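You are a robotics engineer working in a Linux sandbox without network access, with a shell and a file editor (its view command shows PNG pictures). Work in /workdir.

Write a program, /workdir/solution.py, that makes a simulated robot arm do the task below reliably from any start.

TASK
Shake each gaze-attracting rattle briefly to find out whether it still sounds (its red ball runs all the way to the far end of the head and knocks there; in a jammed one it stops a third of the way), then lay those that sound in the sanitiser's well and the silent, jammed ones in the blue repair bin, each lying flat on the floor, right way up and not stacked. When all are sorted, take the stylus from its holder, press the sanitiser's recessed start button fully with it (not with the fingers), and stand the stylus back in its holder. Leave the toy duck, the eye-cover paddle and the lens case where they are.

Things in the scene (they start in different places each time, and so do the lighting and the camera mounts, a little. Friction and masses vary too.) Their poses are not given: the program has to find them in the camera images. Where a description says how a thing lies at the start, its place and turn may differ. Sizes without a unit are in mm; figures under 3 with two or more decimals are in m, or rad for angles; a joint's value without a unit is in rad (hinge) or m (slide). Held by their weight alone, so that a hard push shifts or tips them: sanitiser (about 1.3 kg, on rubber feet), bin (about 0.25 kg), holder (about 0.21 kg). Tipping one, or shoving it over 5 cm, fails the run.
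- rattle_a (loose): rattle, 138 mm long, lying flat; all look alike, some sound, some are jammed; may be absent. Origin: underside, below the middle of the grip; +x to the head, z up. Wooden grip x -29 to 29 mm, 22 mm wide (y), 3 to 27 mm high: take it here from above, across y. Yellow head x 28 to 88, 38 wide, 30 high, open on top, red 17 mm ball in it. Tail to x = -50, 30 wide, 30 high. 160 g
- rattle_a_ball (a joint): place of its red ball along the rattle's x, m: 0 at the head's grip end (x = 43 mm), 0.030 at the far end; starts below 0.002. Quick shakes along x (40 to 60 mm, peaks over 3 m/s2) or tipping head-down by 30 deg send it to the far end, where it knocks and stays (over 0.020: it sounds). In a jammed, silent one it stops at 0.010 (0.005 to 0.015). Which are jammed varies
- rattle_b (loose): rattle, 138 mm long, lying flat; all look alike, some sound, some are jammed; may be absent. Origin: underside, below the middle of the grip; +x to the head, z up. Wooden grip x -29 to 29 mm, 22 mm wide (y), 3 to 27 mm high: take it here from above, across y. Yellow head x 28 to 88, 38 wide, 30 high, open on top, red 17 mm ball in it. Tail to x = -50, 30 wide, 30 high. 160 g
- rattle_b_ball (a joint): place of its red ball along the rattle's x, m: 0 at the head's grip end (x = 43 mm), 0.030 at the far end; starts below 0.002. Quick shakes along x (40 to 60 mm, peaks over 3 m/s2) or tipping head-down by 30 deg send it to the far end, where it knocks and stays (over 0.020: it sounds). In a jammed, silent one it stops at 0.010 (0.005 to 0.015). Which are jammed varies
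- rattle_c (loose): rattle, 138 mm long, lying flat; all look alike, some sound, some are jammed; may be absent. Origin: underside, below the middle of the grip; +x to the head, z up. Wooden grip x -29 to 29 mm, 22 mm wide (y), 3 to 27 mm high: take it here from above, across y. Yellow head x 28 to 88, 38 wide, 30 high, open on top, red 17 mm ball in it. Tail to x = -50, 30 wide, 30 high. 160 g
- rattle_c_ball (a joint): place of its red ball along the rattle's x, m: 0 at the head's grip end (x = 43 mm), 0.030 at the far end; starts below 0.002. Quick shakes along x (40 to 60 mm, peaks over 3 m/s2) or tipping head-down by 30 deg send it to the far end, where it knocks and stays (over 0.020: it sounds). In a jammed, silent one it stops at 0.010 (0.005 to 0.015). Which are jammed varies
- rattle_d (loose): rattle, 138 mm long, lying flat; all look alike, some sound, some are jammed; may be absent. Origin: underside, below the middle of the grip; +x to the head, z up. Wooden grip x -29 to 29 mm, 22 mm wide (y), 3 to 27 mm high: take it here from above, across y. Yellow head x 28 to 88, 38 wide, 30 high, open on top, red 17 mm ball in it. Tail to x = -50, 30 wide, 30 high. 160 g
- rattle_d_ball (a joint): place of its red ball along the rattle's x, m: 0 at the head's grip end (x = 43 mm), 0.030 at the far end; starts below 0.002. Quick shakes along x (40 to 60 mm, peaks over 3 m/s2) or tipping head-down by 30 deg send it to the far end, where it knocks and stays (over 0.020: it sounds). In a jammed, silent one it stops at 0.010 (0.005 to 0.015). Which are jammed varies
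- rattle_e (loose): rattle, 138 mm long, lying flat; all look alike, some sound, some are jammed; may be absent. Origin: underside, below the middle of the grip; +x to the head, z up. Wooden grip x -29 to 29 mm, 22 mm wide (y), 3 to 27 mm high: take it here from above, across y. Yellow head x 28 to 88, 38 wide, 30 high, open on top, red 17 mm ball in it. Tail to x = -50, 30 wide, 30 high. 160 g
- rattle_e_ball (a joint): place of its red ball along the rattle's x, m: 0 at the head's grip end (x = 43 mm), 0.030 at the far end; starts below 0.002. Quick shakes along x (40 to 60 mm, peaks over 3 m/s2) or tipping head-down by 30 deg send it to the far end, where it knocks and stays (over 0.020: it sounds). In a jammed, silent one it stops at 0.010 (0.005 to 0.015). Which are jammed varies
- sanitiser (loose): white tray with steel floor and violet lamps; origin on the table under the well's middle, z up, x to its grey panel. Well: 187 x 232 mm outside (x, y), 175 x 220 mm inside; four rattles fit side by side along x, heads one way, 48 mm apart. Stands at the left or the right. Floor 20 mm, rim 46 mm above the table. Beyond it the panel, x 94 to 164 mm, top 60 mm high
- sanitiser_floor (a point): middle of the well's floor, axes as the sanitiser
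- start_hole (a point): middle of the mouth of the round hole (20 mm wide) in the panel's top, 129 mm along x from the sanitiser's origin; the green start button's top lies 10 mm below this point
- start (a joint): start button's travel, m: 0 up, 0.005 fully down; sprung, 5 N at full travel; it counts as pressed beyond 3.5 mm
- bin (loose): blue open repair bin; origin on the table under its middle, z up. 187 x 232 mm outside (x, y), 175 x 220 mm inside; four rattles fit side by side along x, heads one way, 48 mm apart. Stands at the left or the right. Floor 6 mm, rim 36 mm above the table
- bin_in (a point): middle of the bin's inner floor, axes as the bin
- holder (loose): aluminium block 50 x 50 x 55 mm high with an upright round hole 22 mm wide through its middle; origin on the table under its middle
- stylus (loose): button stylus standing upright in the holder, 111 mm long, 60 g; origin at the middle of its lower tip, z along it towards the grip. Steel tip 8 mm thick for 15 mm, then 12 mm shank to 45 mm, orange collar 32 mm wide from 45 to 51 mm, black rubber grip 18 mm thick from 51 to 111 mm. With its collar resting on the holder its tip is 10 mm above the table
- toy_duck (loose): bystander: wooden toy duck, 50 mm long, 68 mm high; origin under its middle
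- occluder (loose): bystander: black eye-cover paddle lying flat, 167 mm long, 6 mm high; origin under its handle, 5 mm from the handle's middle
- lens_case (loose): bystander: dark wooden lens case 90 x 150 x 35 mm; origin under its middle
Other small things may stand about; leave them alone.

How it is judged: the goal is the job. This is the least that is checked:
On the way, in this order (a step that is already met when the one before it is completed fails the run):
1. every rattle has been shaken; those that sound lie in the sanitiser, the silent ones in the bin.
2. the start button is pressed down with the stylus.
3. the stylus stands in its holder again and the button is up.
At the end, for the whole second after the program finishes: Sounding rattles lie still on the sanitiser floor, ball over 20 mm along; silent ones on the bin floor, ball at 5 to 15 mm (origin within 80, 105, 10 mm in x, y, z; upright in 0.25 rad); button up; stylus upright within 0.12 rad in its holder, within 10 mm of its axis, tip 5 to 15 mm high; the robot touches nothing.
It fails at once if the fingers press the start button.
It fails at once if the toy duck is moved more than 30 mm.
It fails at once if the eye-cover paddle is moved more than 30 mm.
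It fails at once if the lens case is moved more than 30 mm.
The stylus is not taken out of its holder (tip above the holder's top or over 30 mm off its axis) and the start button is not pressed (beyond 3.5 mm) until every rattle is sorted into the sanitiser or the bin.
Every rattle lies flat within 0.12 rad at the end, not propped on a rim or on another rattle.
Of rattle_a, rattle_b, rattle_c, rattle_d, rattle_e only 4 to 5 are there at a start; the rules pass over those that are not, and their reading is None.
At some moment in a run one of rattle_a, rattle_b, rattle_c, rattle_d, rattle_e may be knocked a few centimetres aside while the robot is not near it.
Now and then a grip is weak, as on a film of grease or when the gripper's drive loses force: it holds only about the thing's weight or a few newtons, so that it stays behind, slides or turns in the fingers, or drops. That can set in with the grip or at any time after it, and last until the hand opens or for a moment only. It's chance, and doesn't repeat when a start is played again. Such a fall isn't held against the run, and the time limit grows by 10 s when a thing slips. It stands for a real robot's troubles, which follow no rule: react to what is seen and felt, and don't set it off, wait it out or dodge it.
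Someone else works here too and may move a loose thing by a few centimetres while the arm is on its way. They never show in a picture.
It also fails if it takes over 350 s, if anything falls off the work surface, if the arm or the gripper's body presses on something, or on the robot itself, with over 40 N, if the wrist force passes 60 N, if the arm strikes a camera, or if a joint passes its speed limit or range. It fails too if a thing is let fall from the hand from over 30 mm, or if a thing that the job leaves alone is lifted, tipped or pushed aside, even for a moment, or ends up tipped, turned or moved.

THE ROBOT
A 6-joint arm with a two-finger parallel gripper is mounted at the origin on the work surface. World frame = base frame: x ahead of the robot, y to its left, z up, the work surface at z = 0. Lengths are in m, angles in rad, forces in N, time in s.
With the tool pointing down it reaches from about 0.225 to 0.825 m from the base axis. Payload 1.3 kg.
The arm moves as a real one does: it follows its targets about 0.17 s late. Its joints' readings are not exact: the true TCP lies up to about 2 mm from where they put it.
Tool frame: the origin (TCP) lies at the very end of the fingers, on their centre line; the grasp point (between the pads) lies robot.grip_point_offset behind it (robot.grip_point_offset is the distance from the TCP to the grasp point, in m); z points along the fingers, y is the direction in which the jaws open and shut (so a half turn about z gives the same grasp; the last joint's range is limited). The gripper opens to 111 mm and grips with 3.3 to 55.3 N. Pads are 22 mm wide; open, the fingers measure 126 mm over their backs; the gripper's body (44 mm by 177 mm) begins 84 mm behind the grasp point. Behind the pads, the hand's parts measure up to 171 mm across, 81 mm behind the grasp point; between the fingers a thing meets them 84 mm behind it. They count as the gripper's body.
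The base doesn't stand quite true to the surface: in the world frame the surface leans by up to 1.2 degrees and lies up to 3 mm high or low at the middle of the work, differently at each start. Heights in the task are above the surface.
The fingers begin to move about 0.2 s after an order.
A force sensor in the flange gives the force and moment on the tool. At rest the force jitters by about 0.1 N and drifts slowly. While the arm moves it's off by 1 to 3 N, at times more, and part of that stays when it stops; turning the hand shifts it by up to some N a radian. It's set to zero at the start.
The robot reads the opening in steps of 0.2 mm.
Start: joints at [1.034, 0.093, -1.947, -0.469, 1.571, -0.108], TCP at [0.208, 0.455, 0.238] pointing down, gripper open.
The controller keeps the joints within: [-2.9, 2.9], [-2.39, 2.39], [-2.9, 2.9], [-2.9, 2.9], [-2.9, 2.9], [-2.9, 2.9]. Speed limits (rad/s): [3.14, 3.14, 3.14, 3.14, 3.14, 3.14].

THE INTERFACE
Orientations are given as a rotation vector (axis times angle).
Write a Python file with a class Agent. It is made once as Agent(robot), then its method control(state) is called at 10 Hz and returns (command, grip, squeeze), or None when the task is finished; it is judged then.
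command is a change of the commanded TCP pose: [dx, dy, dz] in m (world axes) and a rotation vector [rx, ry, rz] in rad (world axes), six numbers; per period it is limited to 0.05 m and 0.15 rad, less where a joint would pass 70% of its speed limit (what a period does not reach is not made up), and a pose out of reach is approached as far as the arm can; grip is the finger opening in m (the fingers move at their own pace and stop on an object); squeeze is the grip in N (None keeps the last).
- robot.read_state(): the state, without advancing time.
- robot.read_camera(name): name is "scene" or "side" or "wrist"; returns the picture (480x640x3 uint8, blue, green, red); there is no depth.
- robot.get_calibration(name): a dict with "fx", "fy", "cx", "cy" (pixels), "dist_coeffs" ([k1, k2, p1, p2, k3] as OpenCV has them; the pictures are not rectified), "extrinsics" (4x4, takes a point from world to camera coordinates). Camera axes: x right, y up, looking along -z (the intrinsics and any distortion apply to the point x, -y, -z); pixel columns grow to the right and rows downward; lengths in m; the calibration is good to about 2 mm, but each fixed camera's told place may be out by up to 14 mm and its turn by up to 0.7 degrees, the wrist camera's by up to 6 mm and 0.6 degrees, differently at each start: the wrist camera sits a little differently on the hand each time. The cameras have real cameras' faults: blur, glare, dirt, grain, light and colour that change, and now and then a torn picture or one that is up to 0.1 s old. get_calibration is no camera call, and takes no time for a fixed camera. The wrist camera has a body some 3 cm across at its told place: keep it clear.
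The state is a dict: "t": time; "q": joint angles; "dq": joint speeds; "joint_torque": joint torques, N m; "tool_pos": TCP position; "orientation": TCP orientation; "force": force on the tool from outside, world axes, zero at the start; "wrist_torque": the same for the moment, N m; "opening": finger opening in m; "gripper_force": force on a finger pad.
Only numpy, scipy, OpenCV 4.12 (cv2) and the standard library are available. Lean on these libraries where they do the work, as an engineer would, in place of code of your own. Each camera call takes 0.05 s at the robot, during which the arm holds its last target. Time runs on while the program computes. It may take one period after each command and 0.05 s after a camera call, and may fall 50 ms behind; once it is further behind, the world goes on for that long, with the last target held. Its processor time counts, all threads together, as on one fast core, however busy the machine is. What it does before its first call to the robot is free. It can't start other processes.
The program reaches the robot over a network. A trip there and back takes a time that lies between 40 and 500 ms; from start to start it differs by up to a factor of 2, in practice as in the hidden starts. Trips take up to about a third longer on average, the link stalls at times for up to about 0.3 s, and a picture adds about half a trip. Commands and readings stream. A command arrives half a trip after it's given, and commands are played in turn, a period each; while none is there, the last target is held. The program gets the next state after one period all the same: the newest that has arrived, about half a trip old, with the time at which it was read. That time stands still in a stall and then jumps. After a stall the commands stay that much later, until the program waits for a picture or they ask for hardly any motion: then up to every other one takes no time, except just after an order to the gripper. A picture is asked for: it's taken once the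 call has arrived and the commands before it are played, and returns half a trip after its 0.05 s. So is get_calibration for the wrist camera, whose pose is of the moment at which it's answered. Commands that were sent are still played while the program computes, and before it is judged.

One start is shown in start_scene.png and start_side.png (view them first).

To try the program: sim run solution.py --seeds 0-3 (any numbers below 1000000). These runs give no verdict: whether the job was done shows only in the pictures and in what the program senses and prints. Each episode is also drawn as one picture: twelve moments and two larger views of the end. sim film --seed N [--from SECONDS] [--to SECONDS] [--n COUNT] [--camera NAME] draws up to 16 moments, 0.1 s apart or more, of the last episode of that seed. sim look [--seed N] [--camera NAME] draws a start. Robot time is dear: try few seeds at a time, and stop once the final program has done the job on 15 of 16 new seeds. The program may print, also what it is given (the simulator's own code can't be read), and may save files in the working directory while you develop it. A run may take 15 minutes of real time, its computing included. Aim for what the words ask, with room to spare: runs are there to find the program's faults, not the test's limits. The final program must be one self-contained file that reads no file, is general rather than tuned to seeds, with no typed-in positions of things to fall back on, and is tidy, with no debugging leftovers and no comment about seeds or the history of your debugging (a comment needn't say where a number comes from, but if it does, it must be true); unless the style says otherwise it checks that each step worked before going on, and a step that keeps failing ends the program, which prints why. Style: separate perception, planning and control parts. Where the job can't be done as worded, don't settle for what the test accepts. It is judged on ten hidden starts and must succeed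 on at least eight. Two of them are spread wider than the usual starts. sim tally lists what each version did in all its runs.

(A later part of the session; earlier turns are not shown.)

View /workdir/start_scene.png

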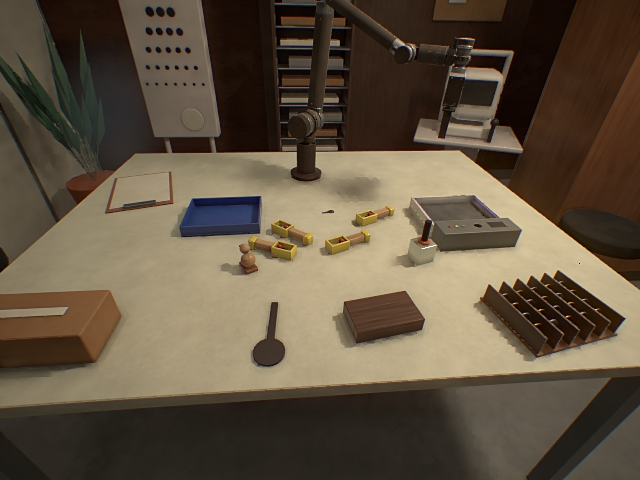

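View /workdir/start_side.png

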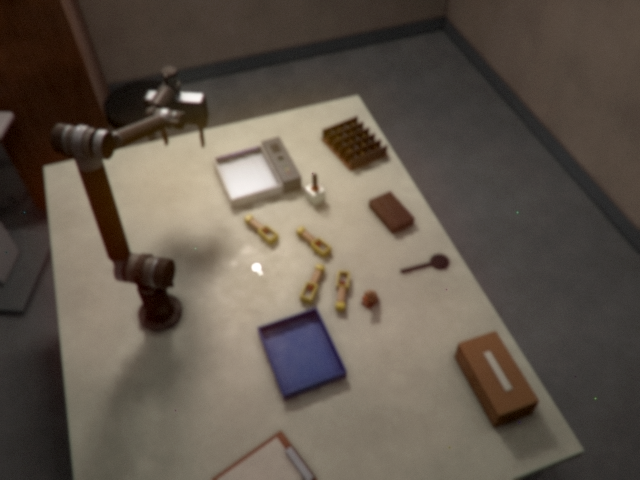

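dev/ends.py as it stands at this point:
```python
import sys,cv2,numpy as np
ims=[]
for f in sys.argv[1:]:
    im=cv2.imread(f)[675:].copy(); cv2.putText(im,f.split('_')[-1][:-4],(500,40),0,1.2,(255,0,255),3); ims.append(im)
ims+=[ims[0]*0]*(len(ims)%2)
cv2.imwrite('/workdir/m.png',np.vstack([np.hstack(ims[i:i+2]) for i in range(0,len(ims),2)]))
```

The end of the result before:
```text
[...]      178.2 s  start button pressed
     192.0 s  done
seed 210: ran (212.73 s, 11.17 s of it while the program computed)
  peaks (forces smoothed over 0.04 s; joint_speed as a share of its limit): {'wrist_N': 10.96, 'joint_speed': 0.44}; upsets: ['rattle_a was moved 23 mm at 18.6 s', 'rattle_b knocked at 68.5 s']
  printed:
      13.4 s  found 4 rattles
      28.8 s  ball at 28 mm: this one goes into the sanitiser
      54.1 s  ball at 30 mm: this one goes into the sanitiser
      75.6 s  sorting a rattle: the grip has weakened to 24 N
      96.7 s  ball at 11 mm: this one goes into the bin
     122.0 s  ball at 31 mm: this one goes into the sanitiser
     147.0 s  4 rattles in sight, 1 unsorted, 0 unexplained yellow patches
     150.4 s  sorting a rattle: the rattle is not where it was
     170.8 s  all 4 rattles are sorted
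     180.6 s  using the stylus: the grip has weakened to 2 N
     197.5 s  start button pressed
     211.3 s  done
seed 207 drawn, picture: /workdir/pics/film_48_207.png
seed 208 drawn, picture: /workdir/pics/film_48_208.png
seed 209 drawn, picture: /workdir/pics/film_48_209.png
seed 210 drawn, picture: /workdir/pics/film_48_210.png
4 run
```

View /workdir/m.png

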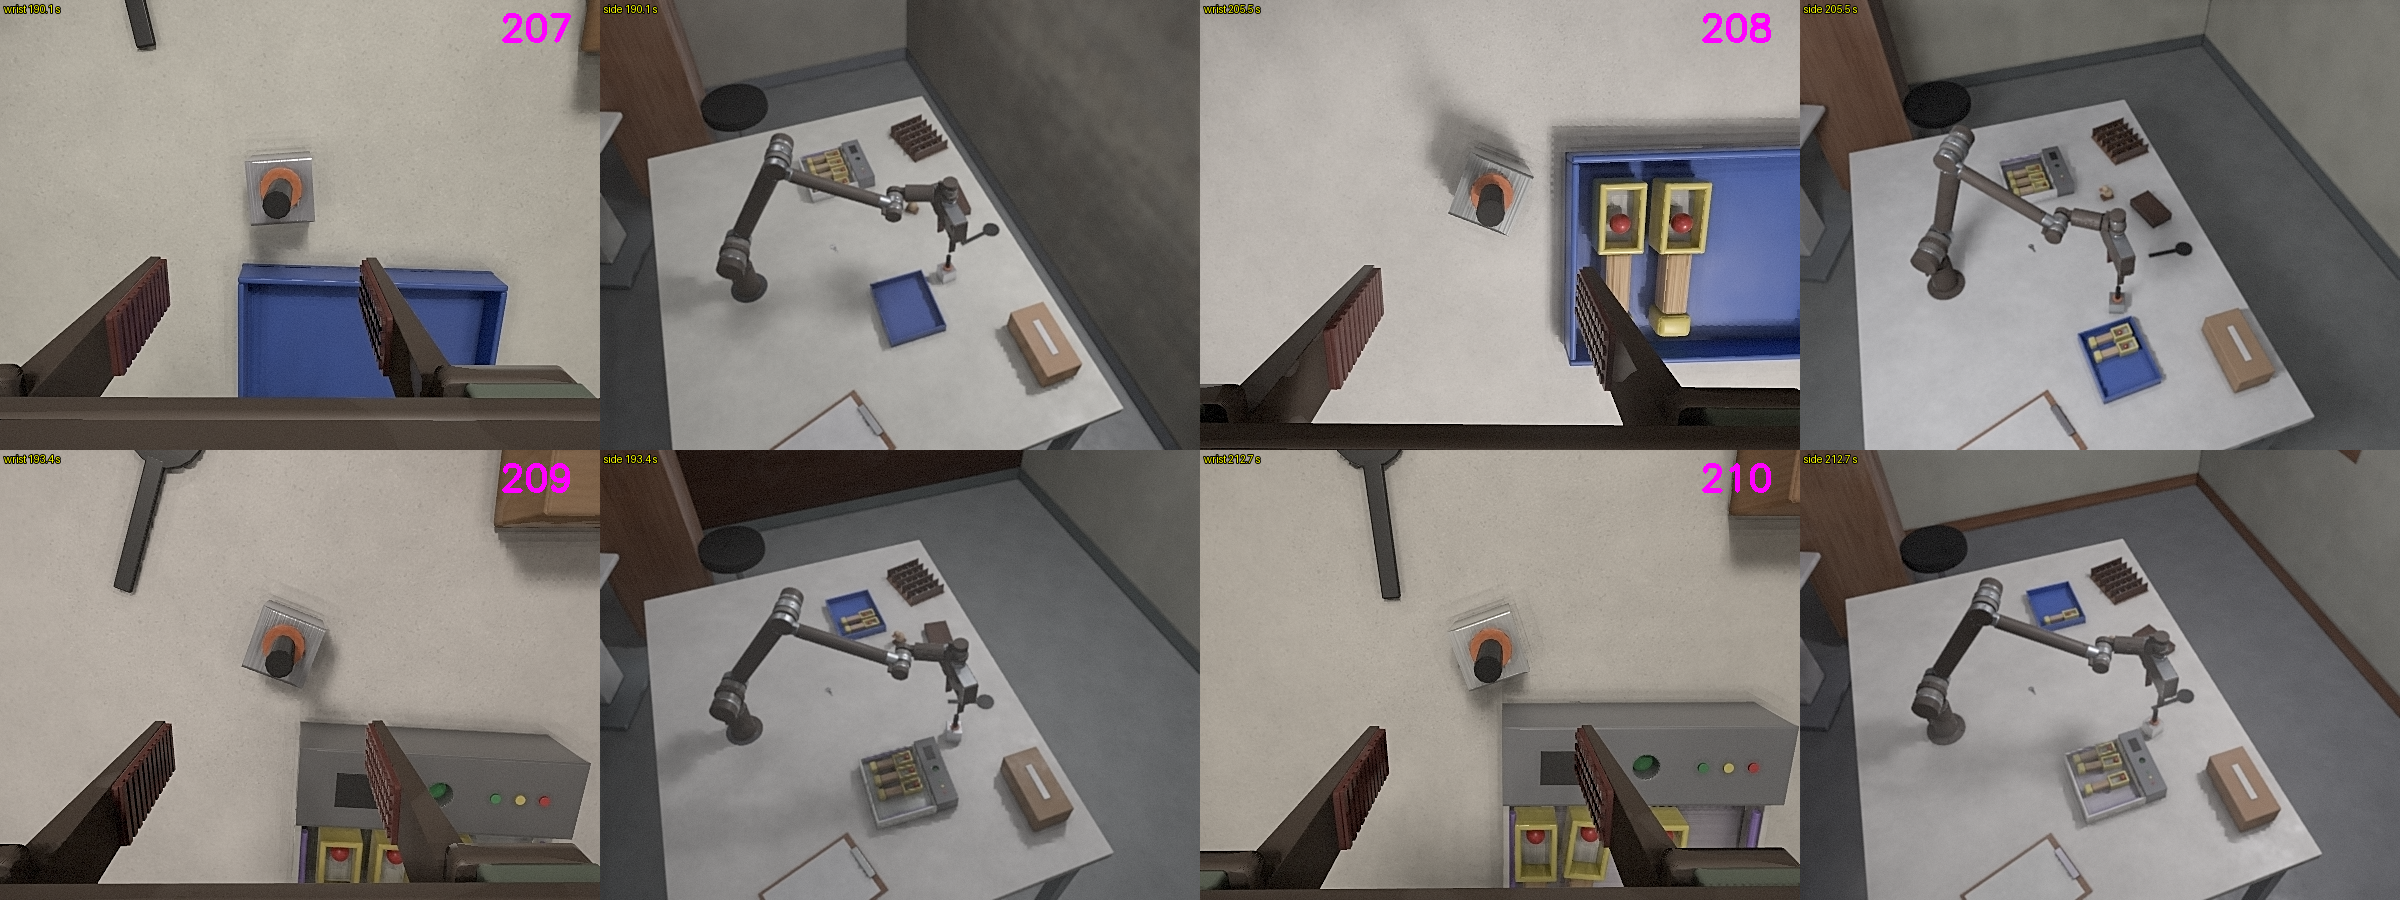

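```bash
cd /workdir; a=$(sim film --seed 207 --from 133.5 --to 136 --n 4 --camera wrist | grep -o '/workdir.*png'); b=$(sim film --seed 210 --from 149.5 --to 152 --n 4 --camera wrist| grep -o '/workdir.*png'); python3 -c "
import cv2,numpy as np
a,b=cv2.imread('$a'),cv2.imread('$b'); cv2.imwrite('m2.png',cv2.resize(np.vstack([a,b]),None,fx=1.5,fy=1.5))"; sim run solution.py --seeds 211-215 > f5.txt; cut -c1-220 f5.txt;  python3 dev/ends.py $(grep -o '/workdir/pics/film.*png' f5.txt); sim tally; md5sum solution.py
```

View /workdir/m2.png

View /workdir/m.png

```text
seed 211: ran (194.86 s, 10.14 s of it while the program computed)
  peaks (forces smoothed over 0.04 s; joint_speed as a share of its limit): {'wrist_N': 14.09, 'joint_speed': 0.43}; upsets: ['rattle_a was moved 22 mm at 19.6 s', 'rattle_e knocked at 29.9 s']
  printed:
      15.7 s  found 5 rattles
      28.6 s  ball at 30 mm: this one goes into the sanitiser
      50.3 s  ball at 30 mm: this one goes into the sanitiser
      73.5 s  ball at 30 mm: this one goes into the sanitiser
     102.3 s  ball at 10 mm: this one goes into the bin
     126.3 s  ball at 31 mm: this one goes into the sanitiser
     151.7 s  all 5 rattles are sorted
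     160.8 s  using the stylus: the grip has weakened to 4 N
     178.3 s  start button pressed
     193.5 s  done
seed 212: ran (204.21 s, 12.77 s of it while the program computed)
  peaks (forces smoothed over 0.04 s; joint_speed as a share of its limit): {'wrist_N': 16.3, 'joint_speed': 0.44}
  printed:
      12.8 s  found 5 rattles
      27.9 s  ball at 31 mm: this one goes into the sanitiser
      54.3 s  ball at 11 mm: this one goes into the bin
      78.3 s  ball at 32 mm: this one goes into the sanitiser
     101.6 s  sorting a rattle: the grip has weakened to 16 N
     117.1 s  ball at 31 mm: this one goes into the sanitiser
     143.2 s  ball at 31 mm: this one goes into the sanitiser
     167.8 s  all 5 rattles are sorted
     186.4 s  start button pressed
     202.8 s  done
seed 213: ran (183.77 s, 8.65 s of it while the program computed)
  peaks (forces smoothed over 0.04 s; joint_speed as a share of its limit): {'wrist_N': 20.78, 'joint_speed': 0.44}
  printed:
      11.8 s  found 4 rattles
      21.9 s  sorting a rattle: the grip has weakened to 11 N
      32.6 s  sorting a rattle: the grip has weakened to 5 N
      48.5 s  ball at 30 mm: this one goes into the sanitiser
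      72.9 s  ball at 10 mm: this one goes into the bin
     100.1 s  ball at 10 mm: this one goes into the bin
     127.2 s  ball at 30 mm: this one goes into the sanitiser
     149.3 s  all 4 rattles are sorted
     167.3 s  start button pressed
     182.4 s  done
seed 214: ran (159.51 s, 7.15 s of it while the program computed)
  peaks (forces smoothed over 0.04 s; joint_speed as a share of its limit): {'wrist_N': 15.98, 'joint_speed': 0.44}; upsets: ['rattle_a was moved 24 mm at 19.9 s', 'rattle_e knocked at 30.7 s']
  printed:
      15.2 s  found 4 rattles
      29.1 s  ball at 28 mm: this one goes into the sanitiser
      54.0 s  ball at 30 mm: this one goes into the sanitiser
      82.2 s  ball at 11 mm: this one goes into the bin
     104.2 s  ball at 31 mm: this one goes into the sanitiser
     126.5 s  all 4 rattles are sorted
     143.8 s  start button pressed
     158.1 s  done
seed 215: ran (161.96 s, 7.02 s of it while the program computed)
  peaks (forces smoothed over 0.04 s; joint_speed as a share of its limit): {'wrist_N': 13.54, 'joint_speed': 0.44}; upsets: ['rattle_a was moved 25 mm at 18.6 s', 'rattle_a knocked at 65.8 s']
  printed:
      12.7 s  found 4 rattles
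      26.2 s  ball at 31 mm: this one goes into the sanitiser
      50.9 s  ball at 30 mm: this one goes into the sanitiser
      76.4 s  ball at 31 mm: this one goes into the sanitiser
     105.1 s  ball at 10 mm: this one goes into the bin
     129.5 s  all 4 rattles are sorted
     147.0 s  start button pressed
     160.6 s  done
seed 211 drawn, picture: /workdir/pics/film_53_211.png
seed 212 drawn, picture: /workdir/pics/film_53_212.png
seed 213 drawn, picture: /workdir/pics/film_53_213.png
seed 214 drawn, picture: /workdir/pics/film_53_214.png
seed 215 drawn, picture: /workdir/pics/film_53_215.png
5 run
versions 1-1: 1 runs
version 2, dev/p1.py: 2 runs, on seeds 0-1; peak wrist force 5 N, highest fall 0 mm, largest shift of a thing to be left alone 0 mm
version 3, dev/p2.py: 4 runs, on seeds 2-5; peak wrist force 2 N, highest fall 0 mm, largest shift of a thing to be left alone 0 mm
version 4, dev/trial.py: 1 runs, on seeds 4; peak wrist force 11 N, highest fall 0 mm, largest shift of a thing to be left alone 0 mm
version 5, dev/trial.py: 4 runs, on seeds 0-3; peak wrist force 22 N, highest fall 0 mm, largest shift of a thing to be left alone 0 mm
version 6, dev/trial.py: 6 runs, on seeds 5-10; peak wrist force 14 N, highest fall 1 mm, largest shift of a thing to be left alone 2 mm
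version 7, dev/trial.py: 4 runs, on seeds 6-7,10-11; peak wrist force 15 N, highest fall 1 mm, largest shift of a thing to be left alone 2 mm
version 8, dev/trial.py: 4 runs, on seeds 7,40-42; peak wrist force 14 N, highest fall 0 mm, largest shift of a thing to be left alone 14 mm
version 9, dev/faults.py: 2 runs, on seeds 40,43; peak wrist force 12 N, highest fall 53 mm, largest shift of a thing to be left alone 0 mm
version 10, dev/faults.py: 2 runs, on seeds 44-45; peak wrist force 55 N, highest fall 7 mm, largest shift of a thing to be left alone 0 mm
version 11, dev/faults.py: 2 runs, on seeds 44-45; peak wrist force 18 N, highest fall 0 mm, largest shift of a thing to be left alone 0 mm
version 12, solution.py: 4 runs, on seeds 100-103; peak wrist force 32 N, highest fall 4 mm, largest shift of a thing to be left alone 0 mm
version 13, solution.py as it stands: 17 runs, on seeds 102,200-215; peak wrist force 21 N, highest fall 1 mm, largest shift of a thing to be left alone 0 mm
3d10f288a35d2bd5d36bd1032f5c27a9  solution.py
```

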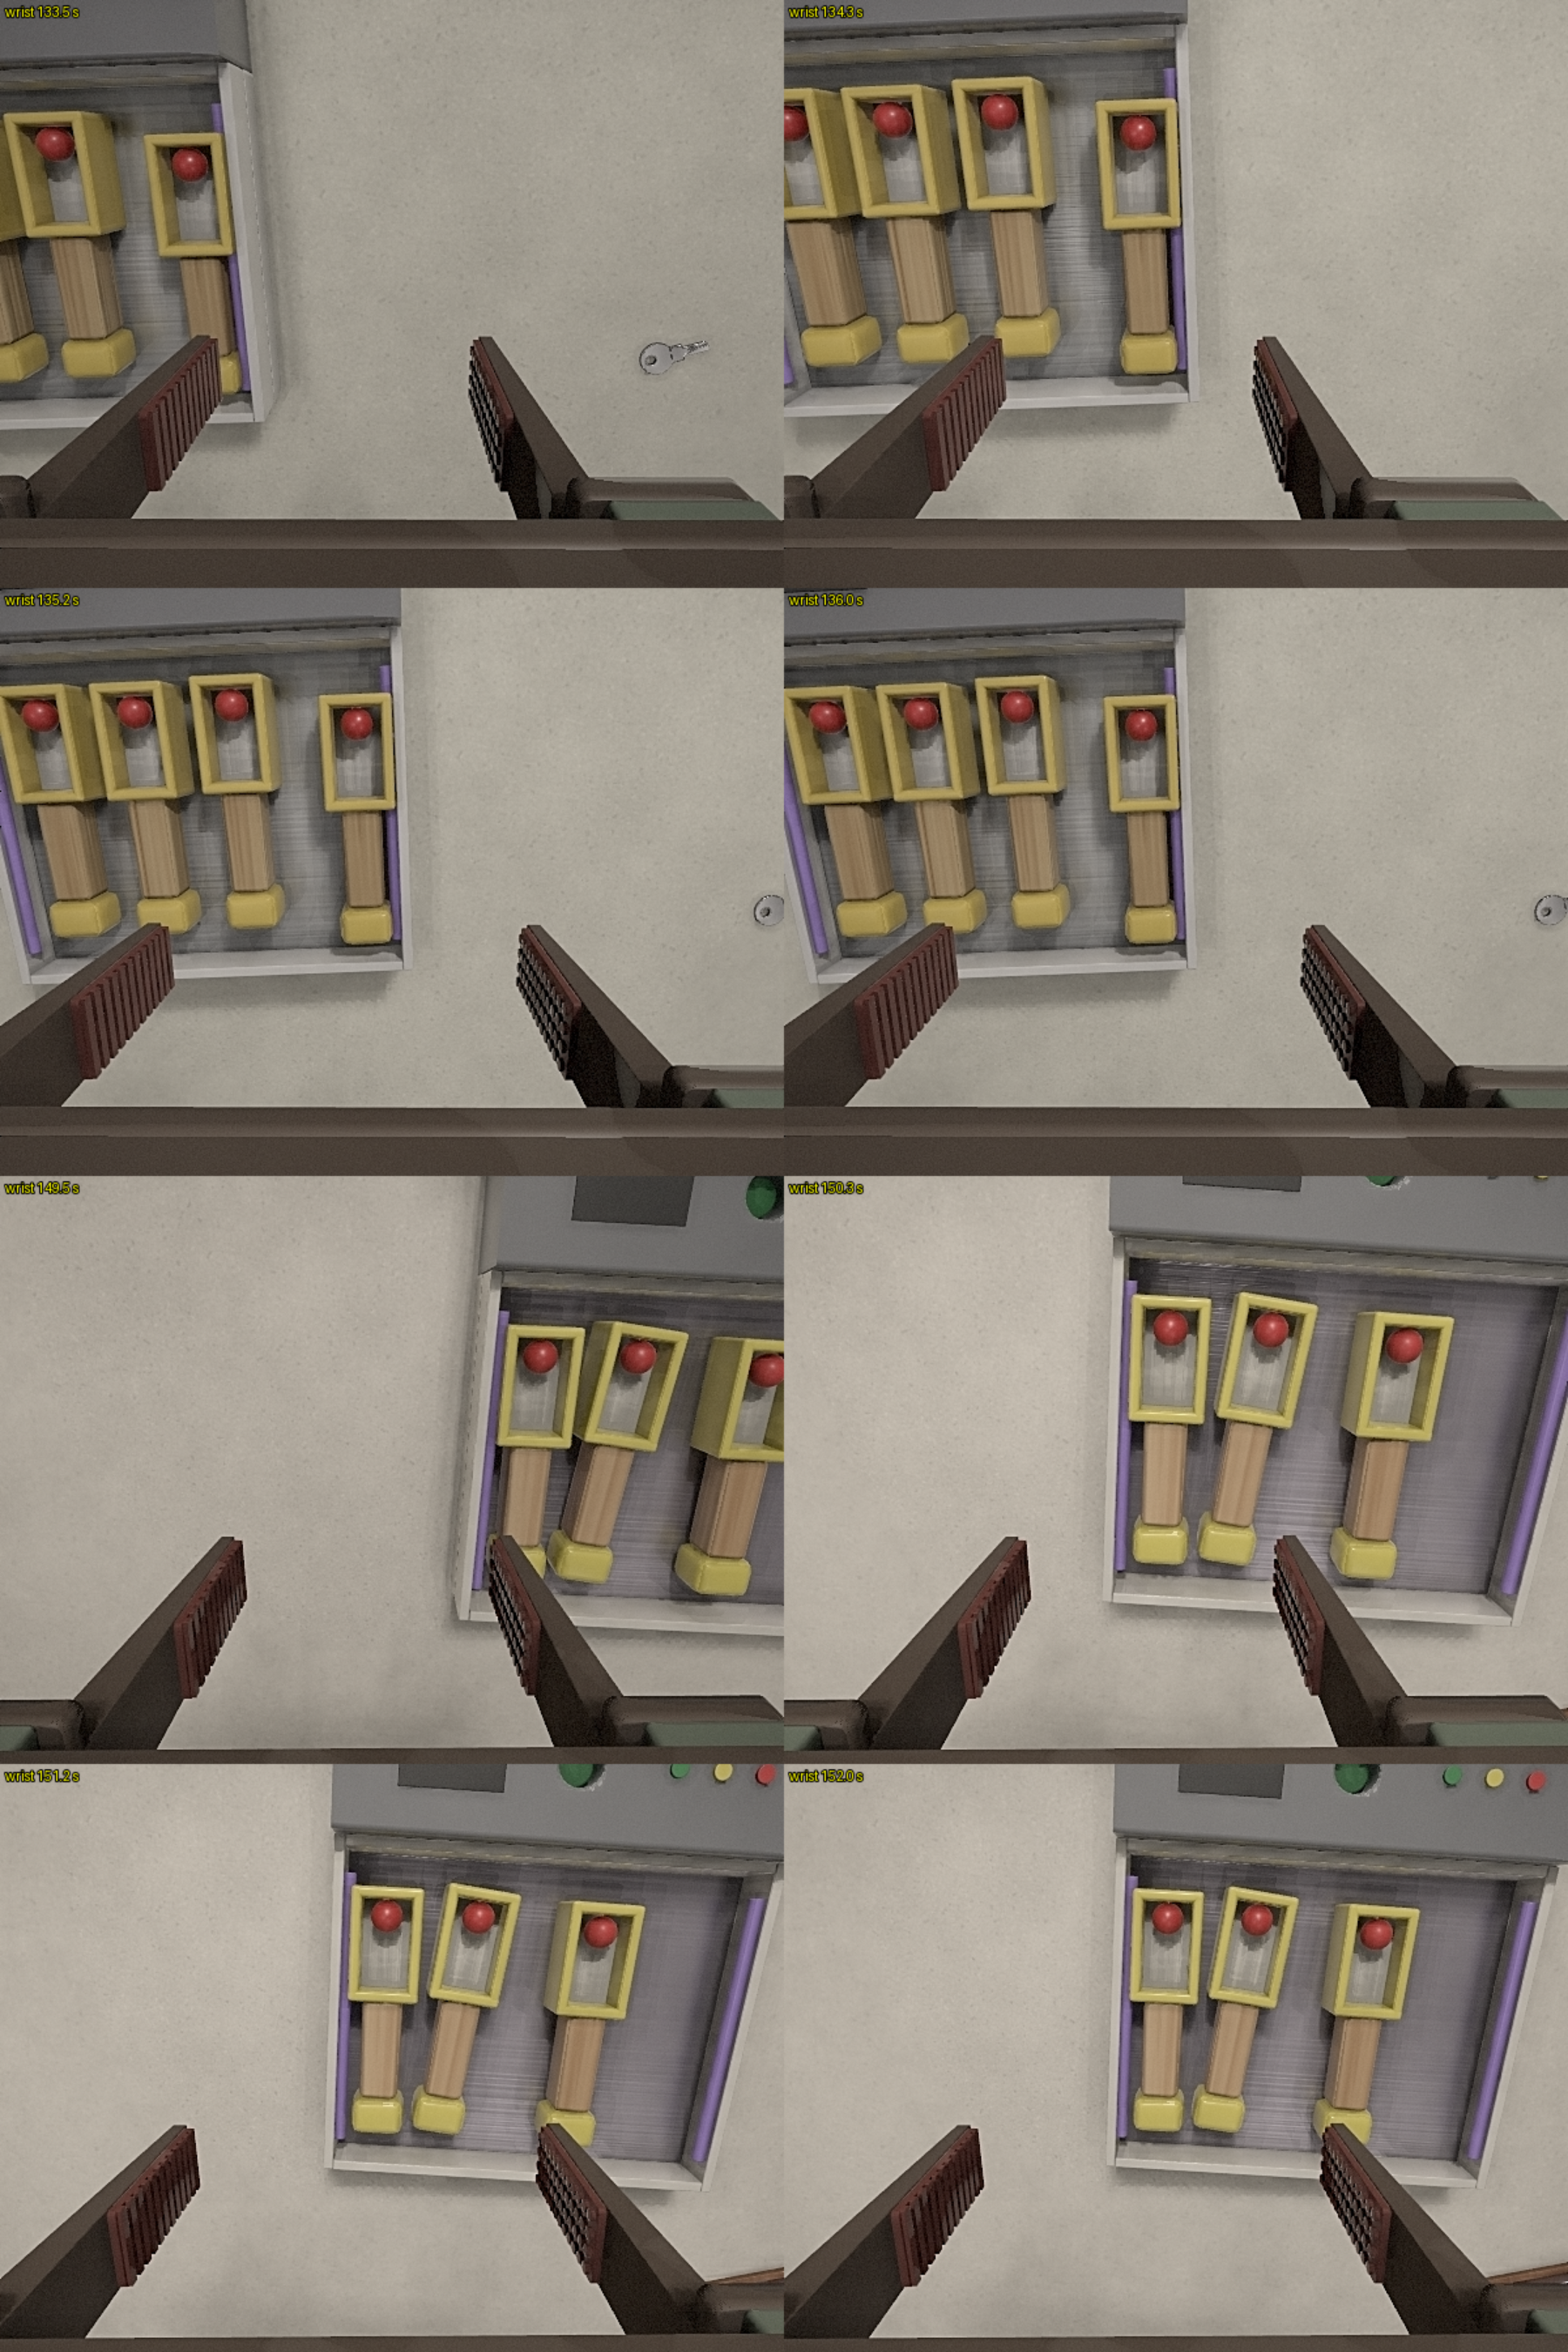

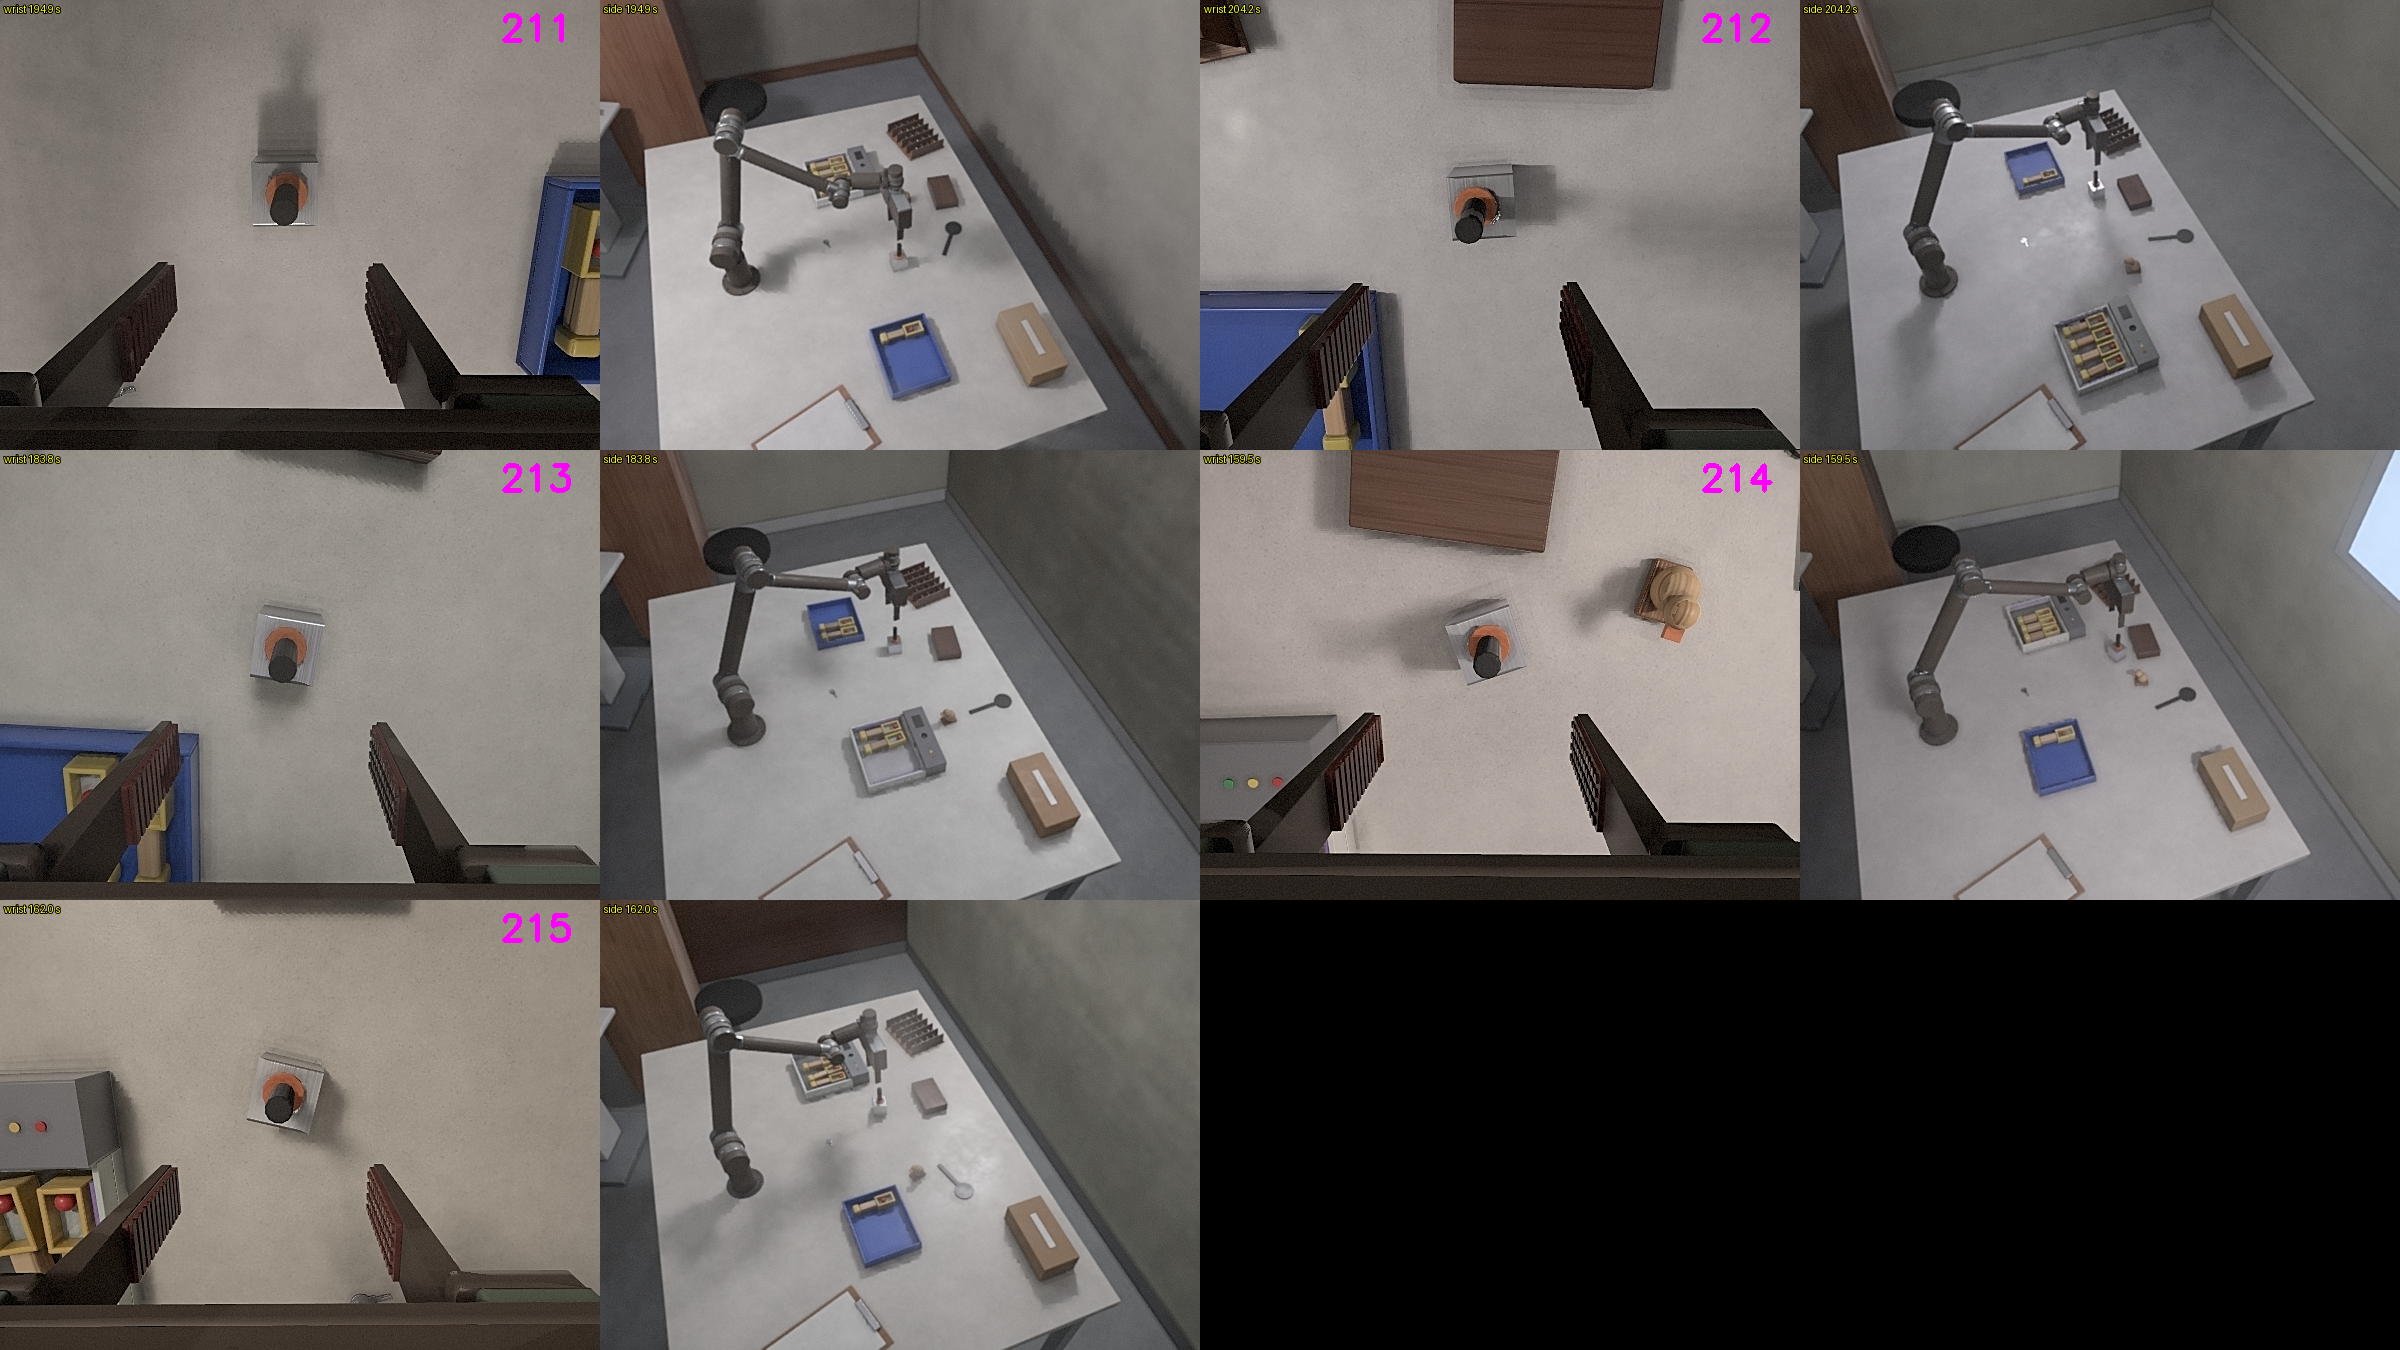

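```bash
cd /workdir; python3 - <<'E'
import cv2,numpy as np,subprocess,re
rows=[]
for s,T in ((7,186),(41,161),(42,197)):
    o=subprocess.run(f'sim film --seed {s} --from 0 --to {T} --n 2 --camera side',shell=True,capture_output=True,text=True).stdout
    im=cv2.imread(re.search(r'/workdir.*png',o).group()); print(im.shape); w=im.shape[1]//2
    a,b=im[:,:w],im[:,w:]; rows.append(np.hstack([a,b,np.clip(cv2.absdiff(a,b)*3.,0,255).astype(np.uint8)]))
cv2.imwrite('m.png',np.vstack(rows))
E
```

View /workdir/m.png

```text
(450, 1200, 3)
(450, 1200, 3)
(450, 1200, 3)
```

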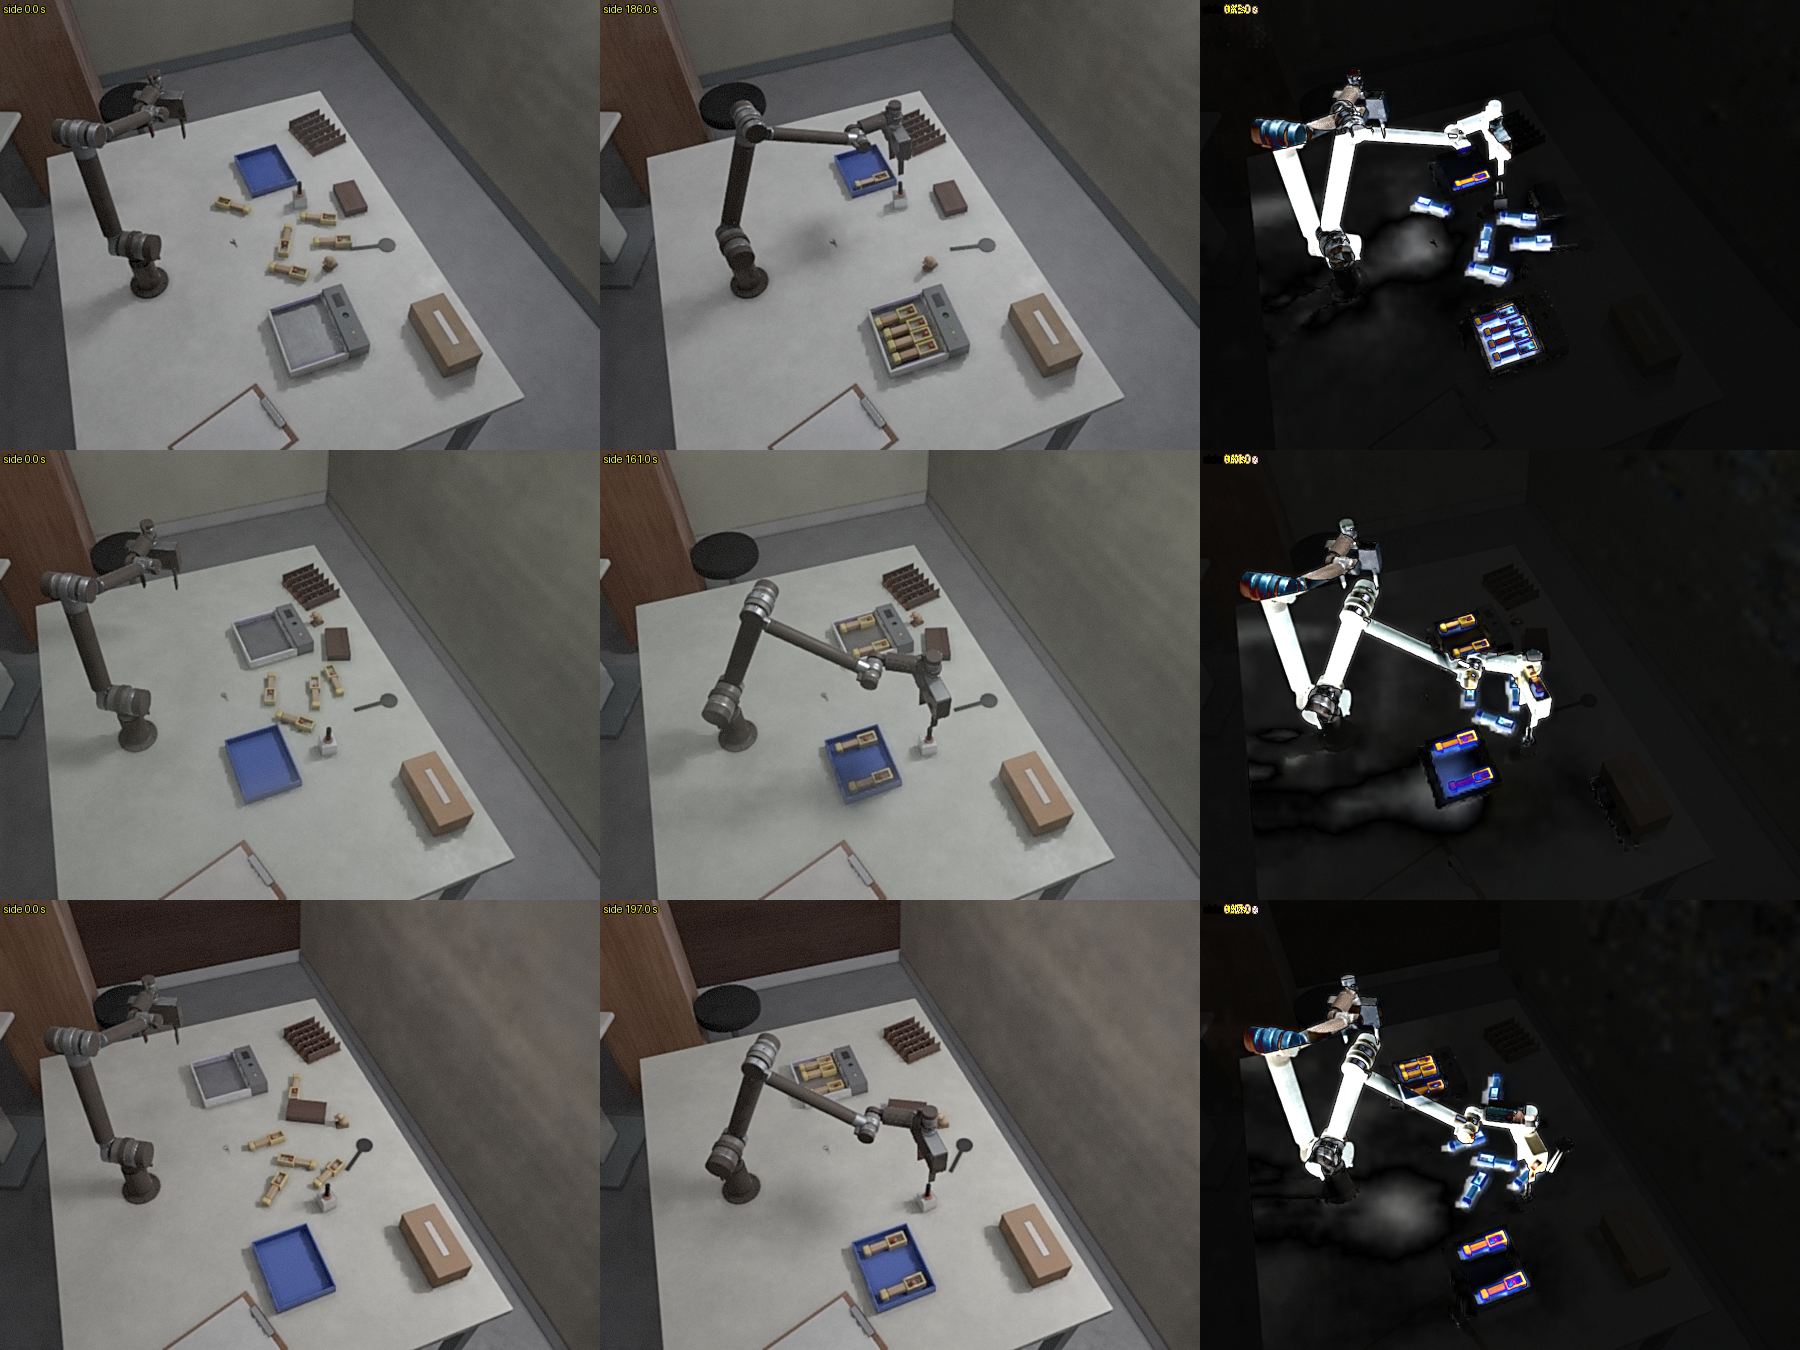

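```bash
cd /workdir; python3 - <<'E'
import cv2,numpy as np,subprocess,re
rows=[]
for a,b in ((35,38),(60,90),(110,140)):
    o=subprocess.run(f'sim film --seed 42 --from {a} --to {b} --n 2 --camera side',shell=True,capture_output=True,text=True).stdout
    im=cv2.imread(re.search(r'/workdir.*png',o).group()); w=im.shape[1]//2
    rows.append(np.hstack([cv2.resize(x[170:330,240:420],None,fx=3,fy=3) for x in (im[:,:w],im[:,w:])]))
cv2.imwrite('m.png',np.vstack(rows))
E
```

View /workdir/m.png

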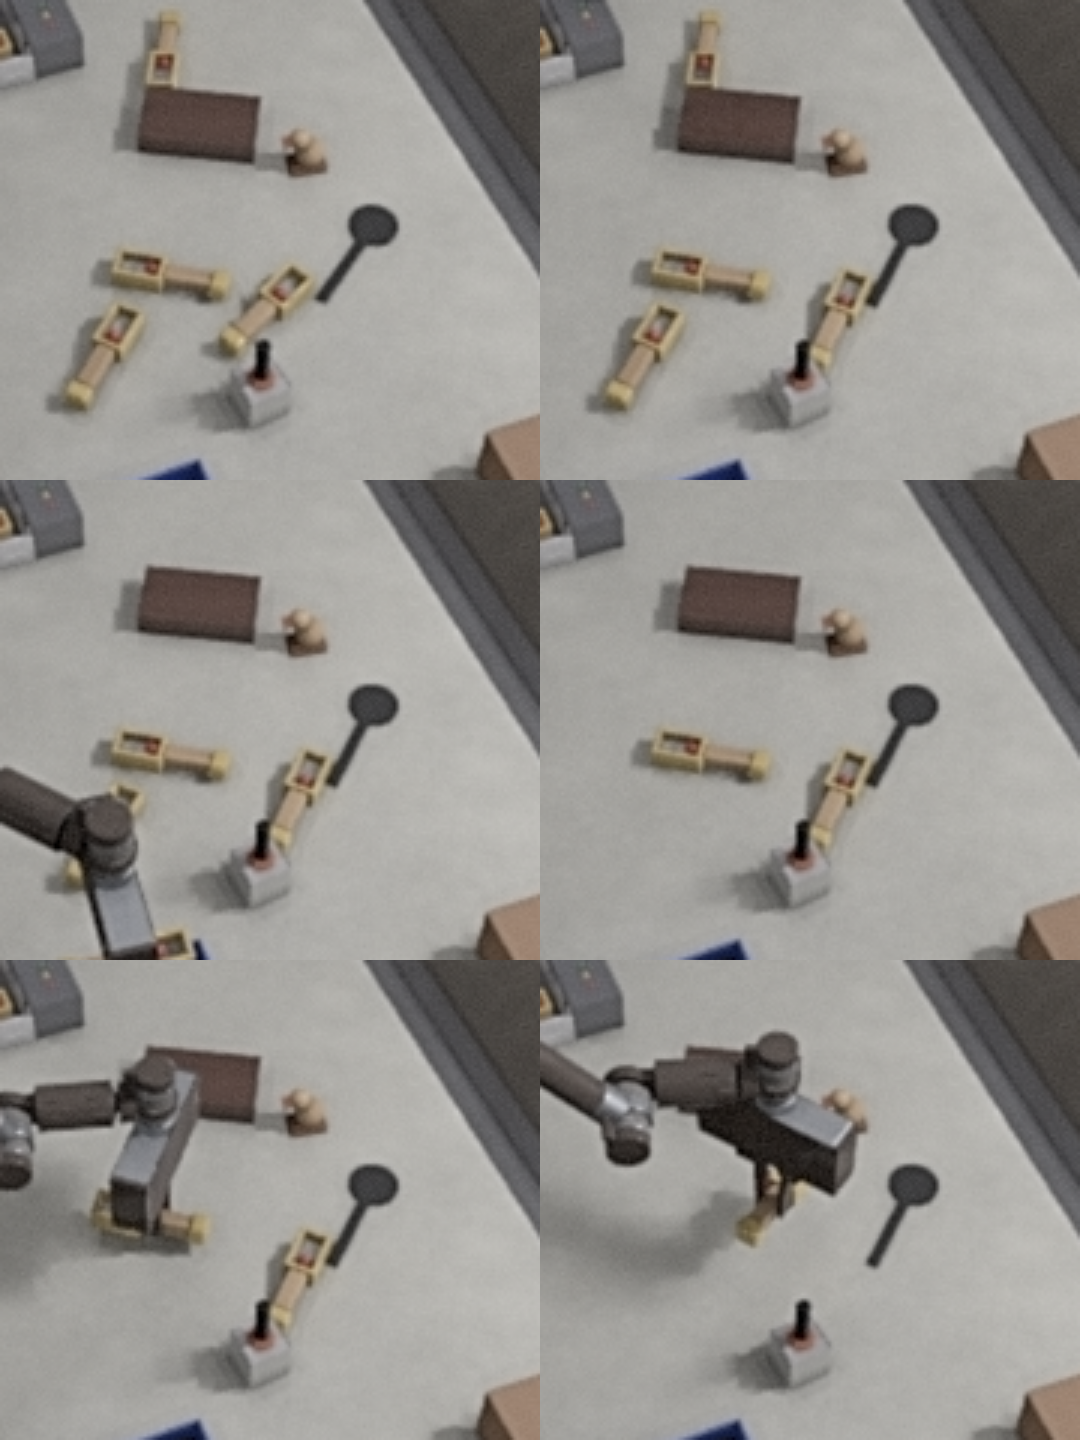

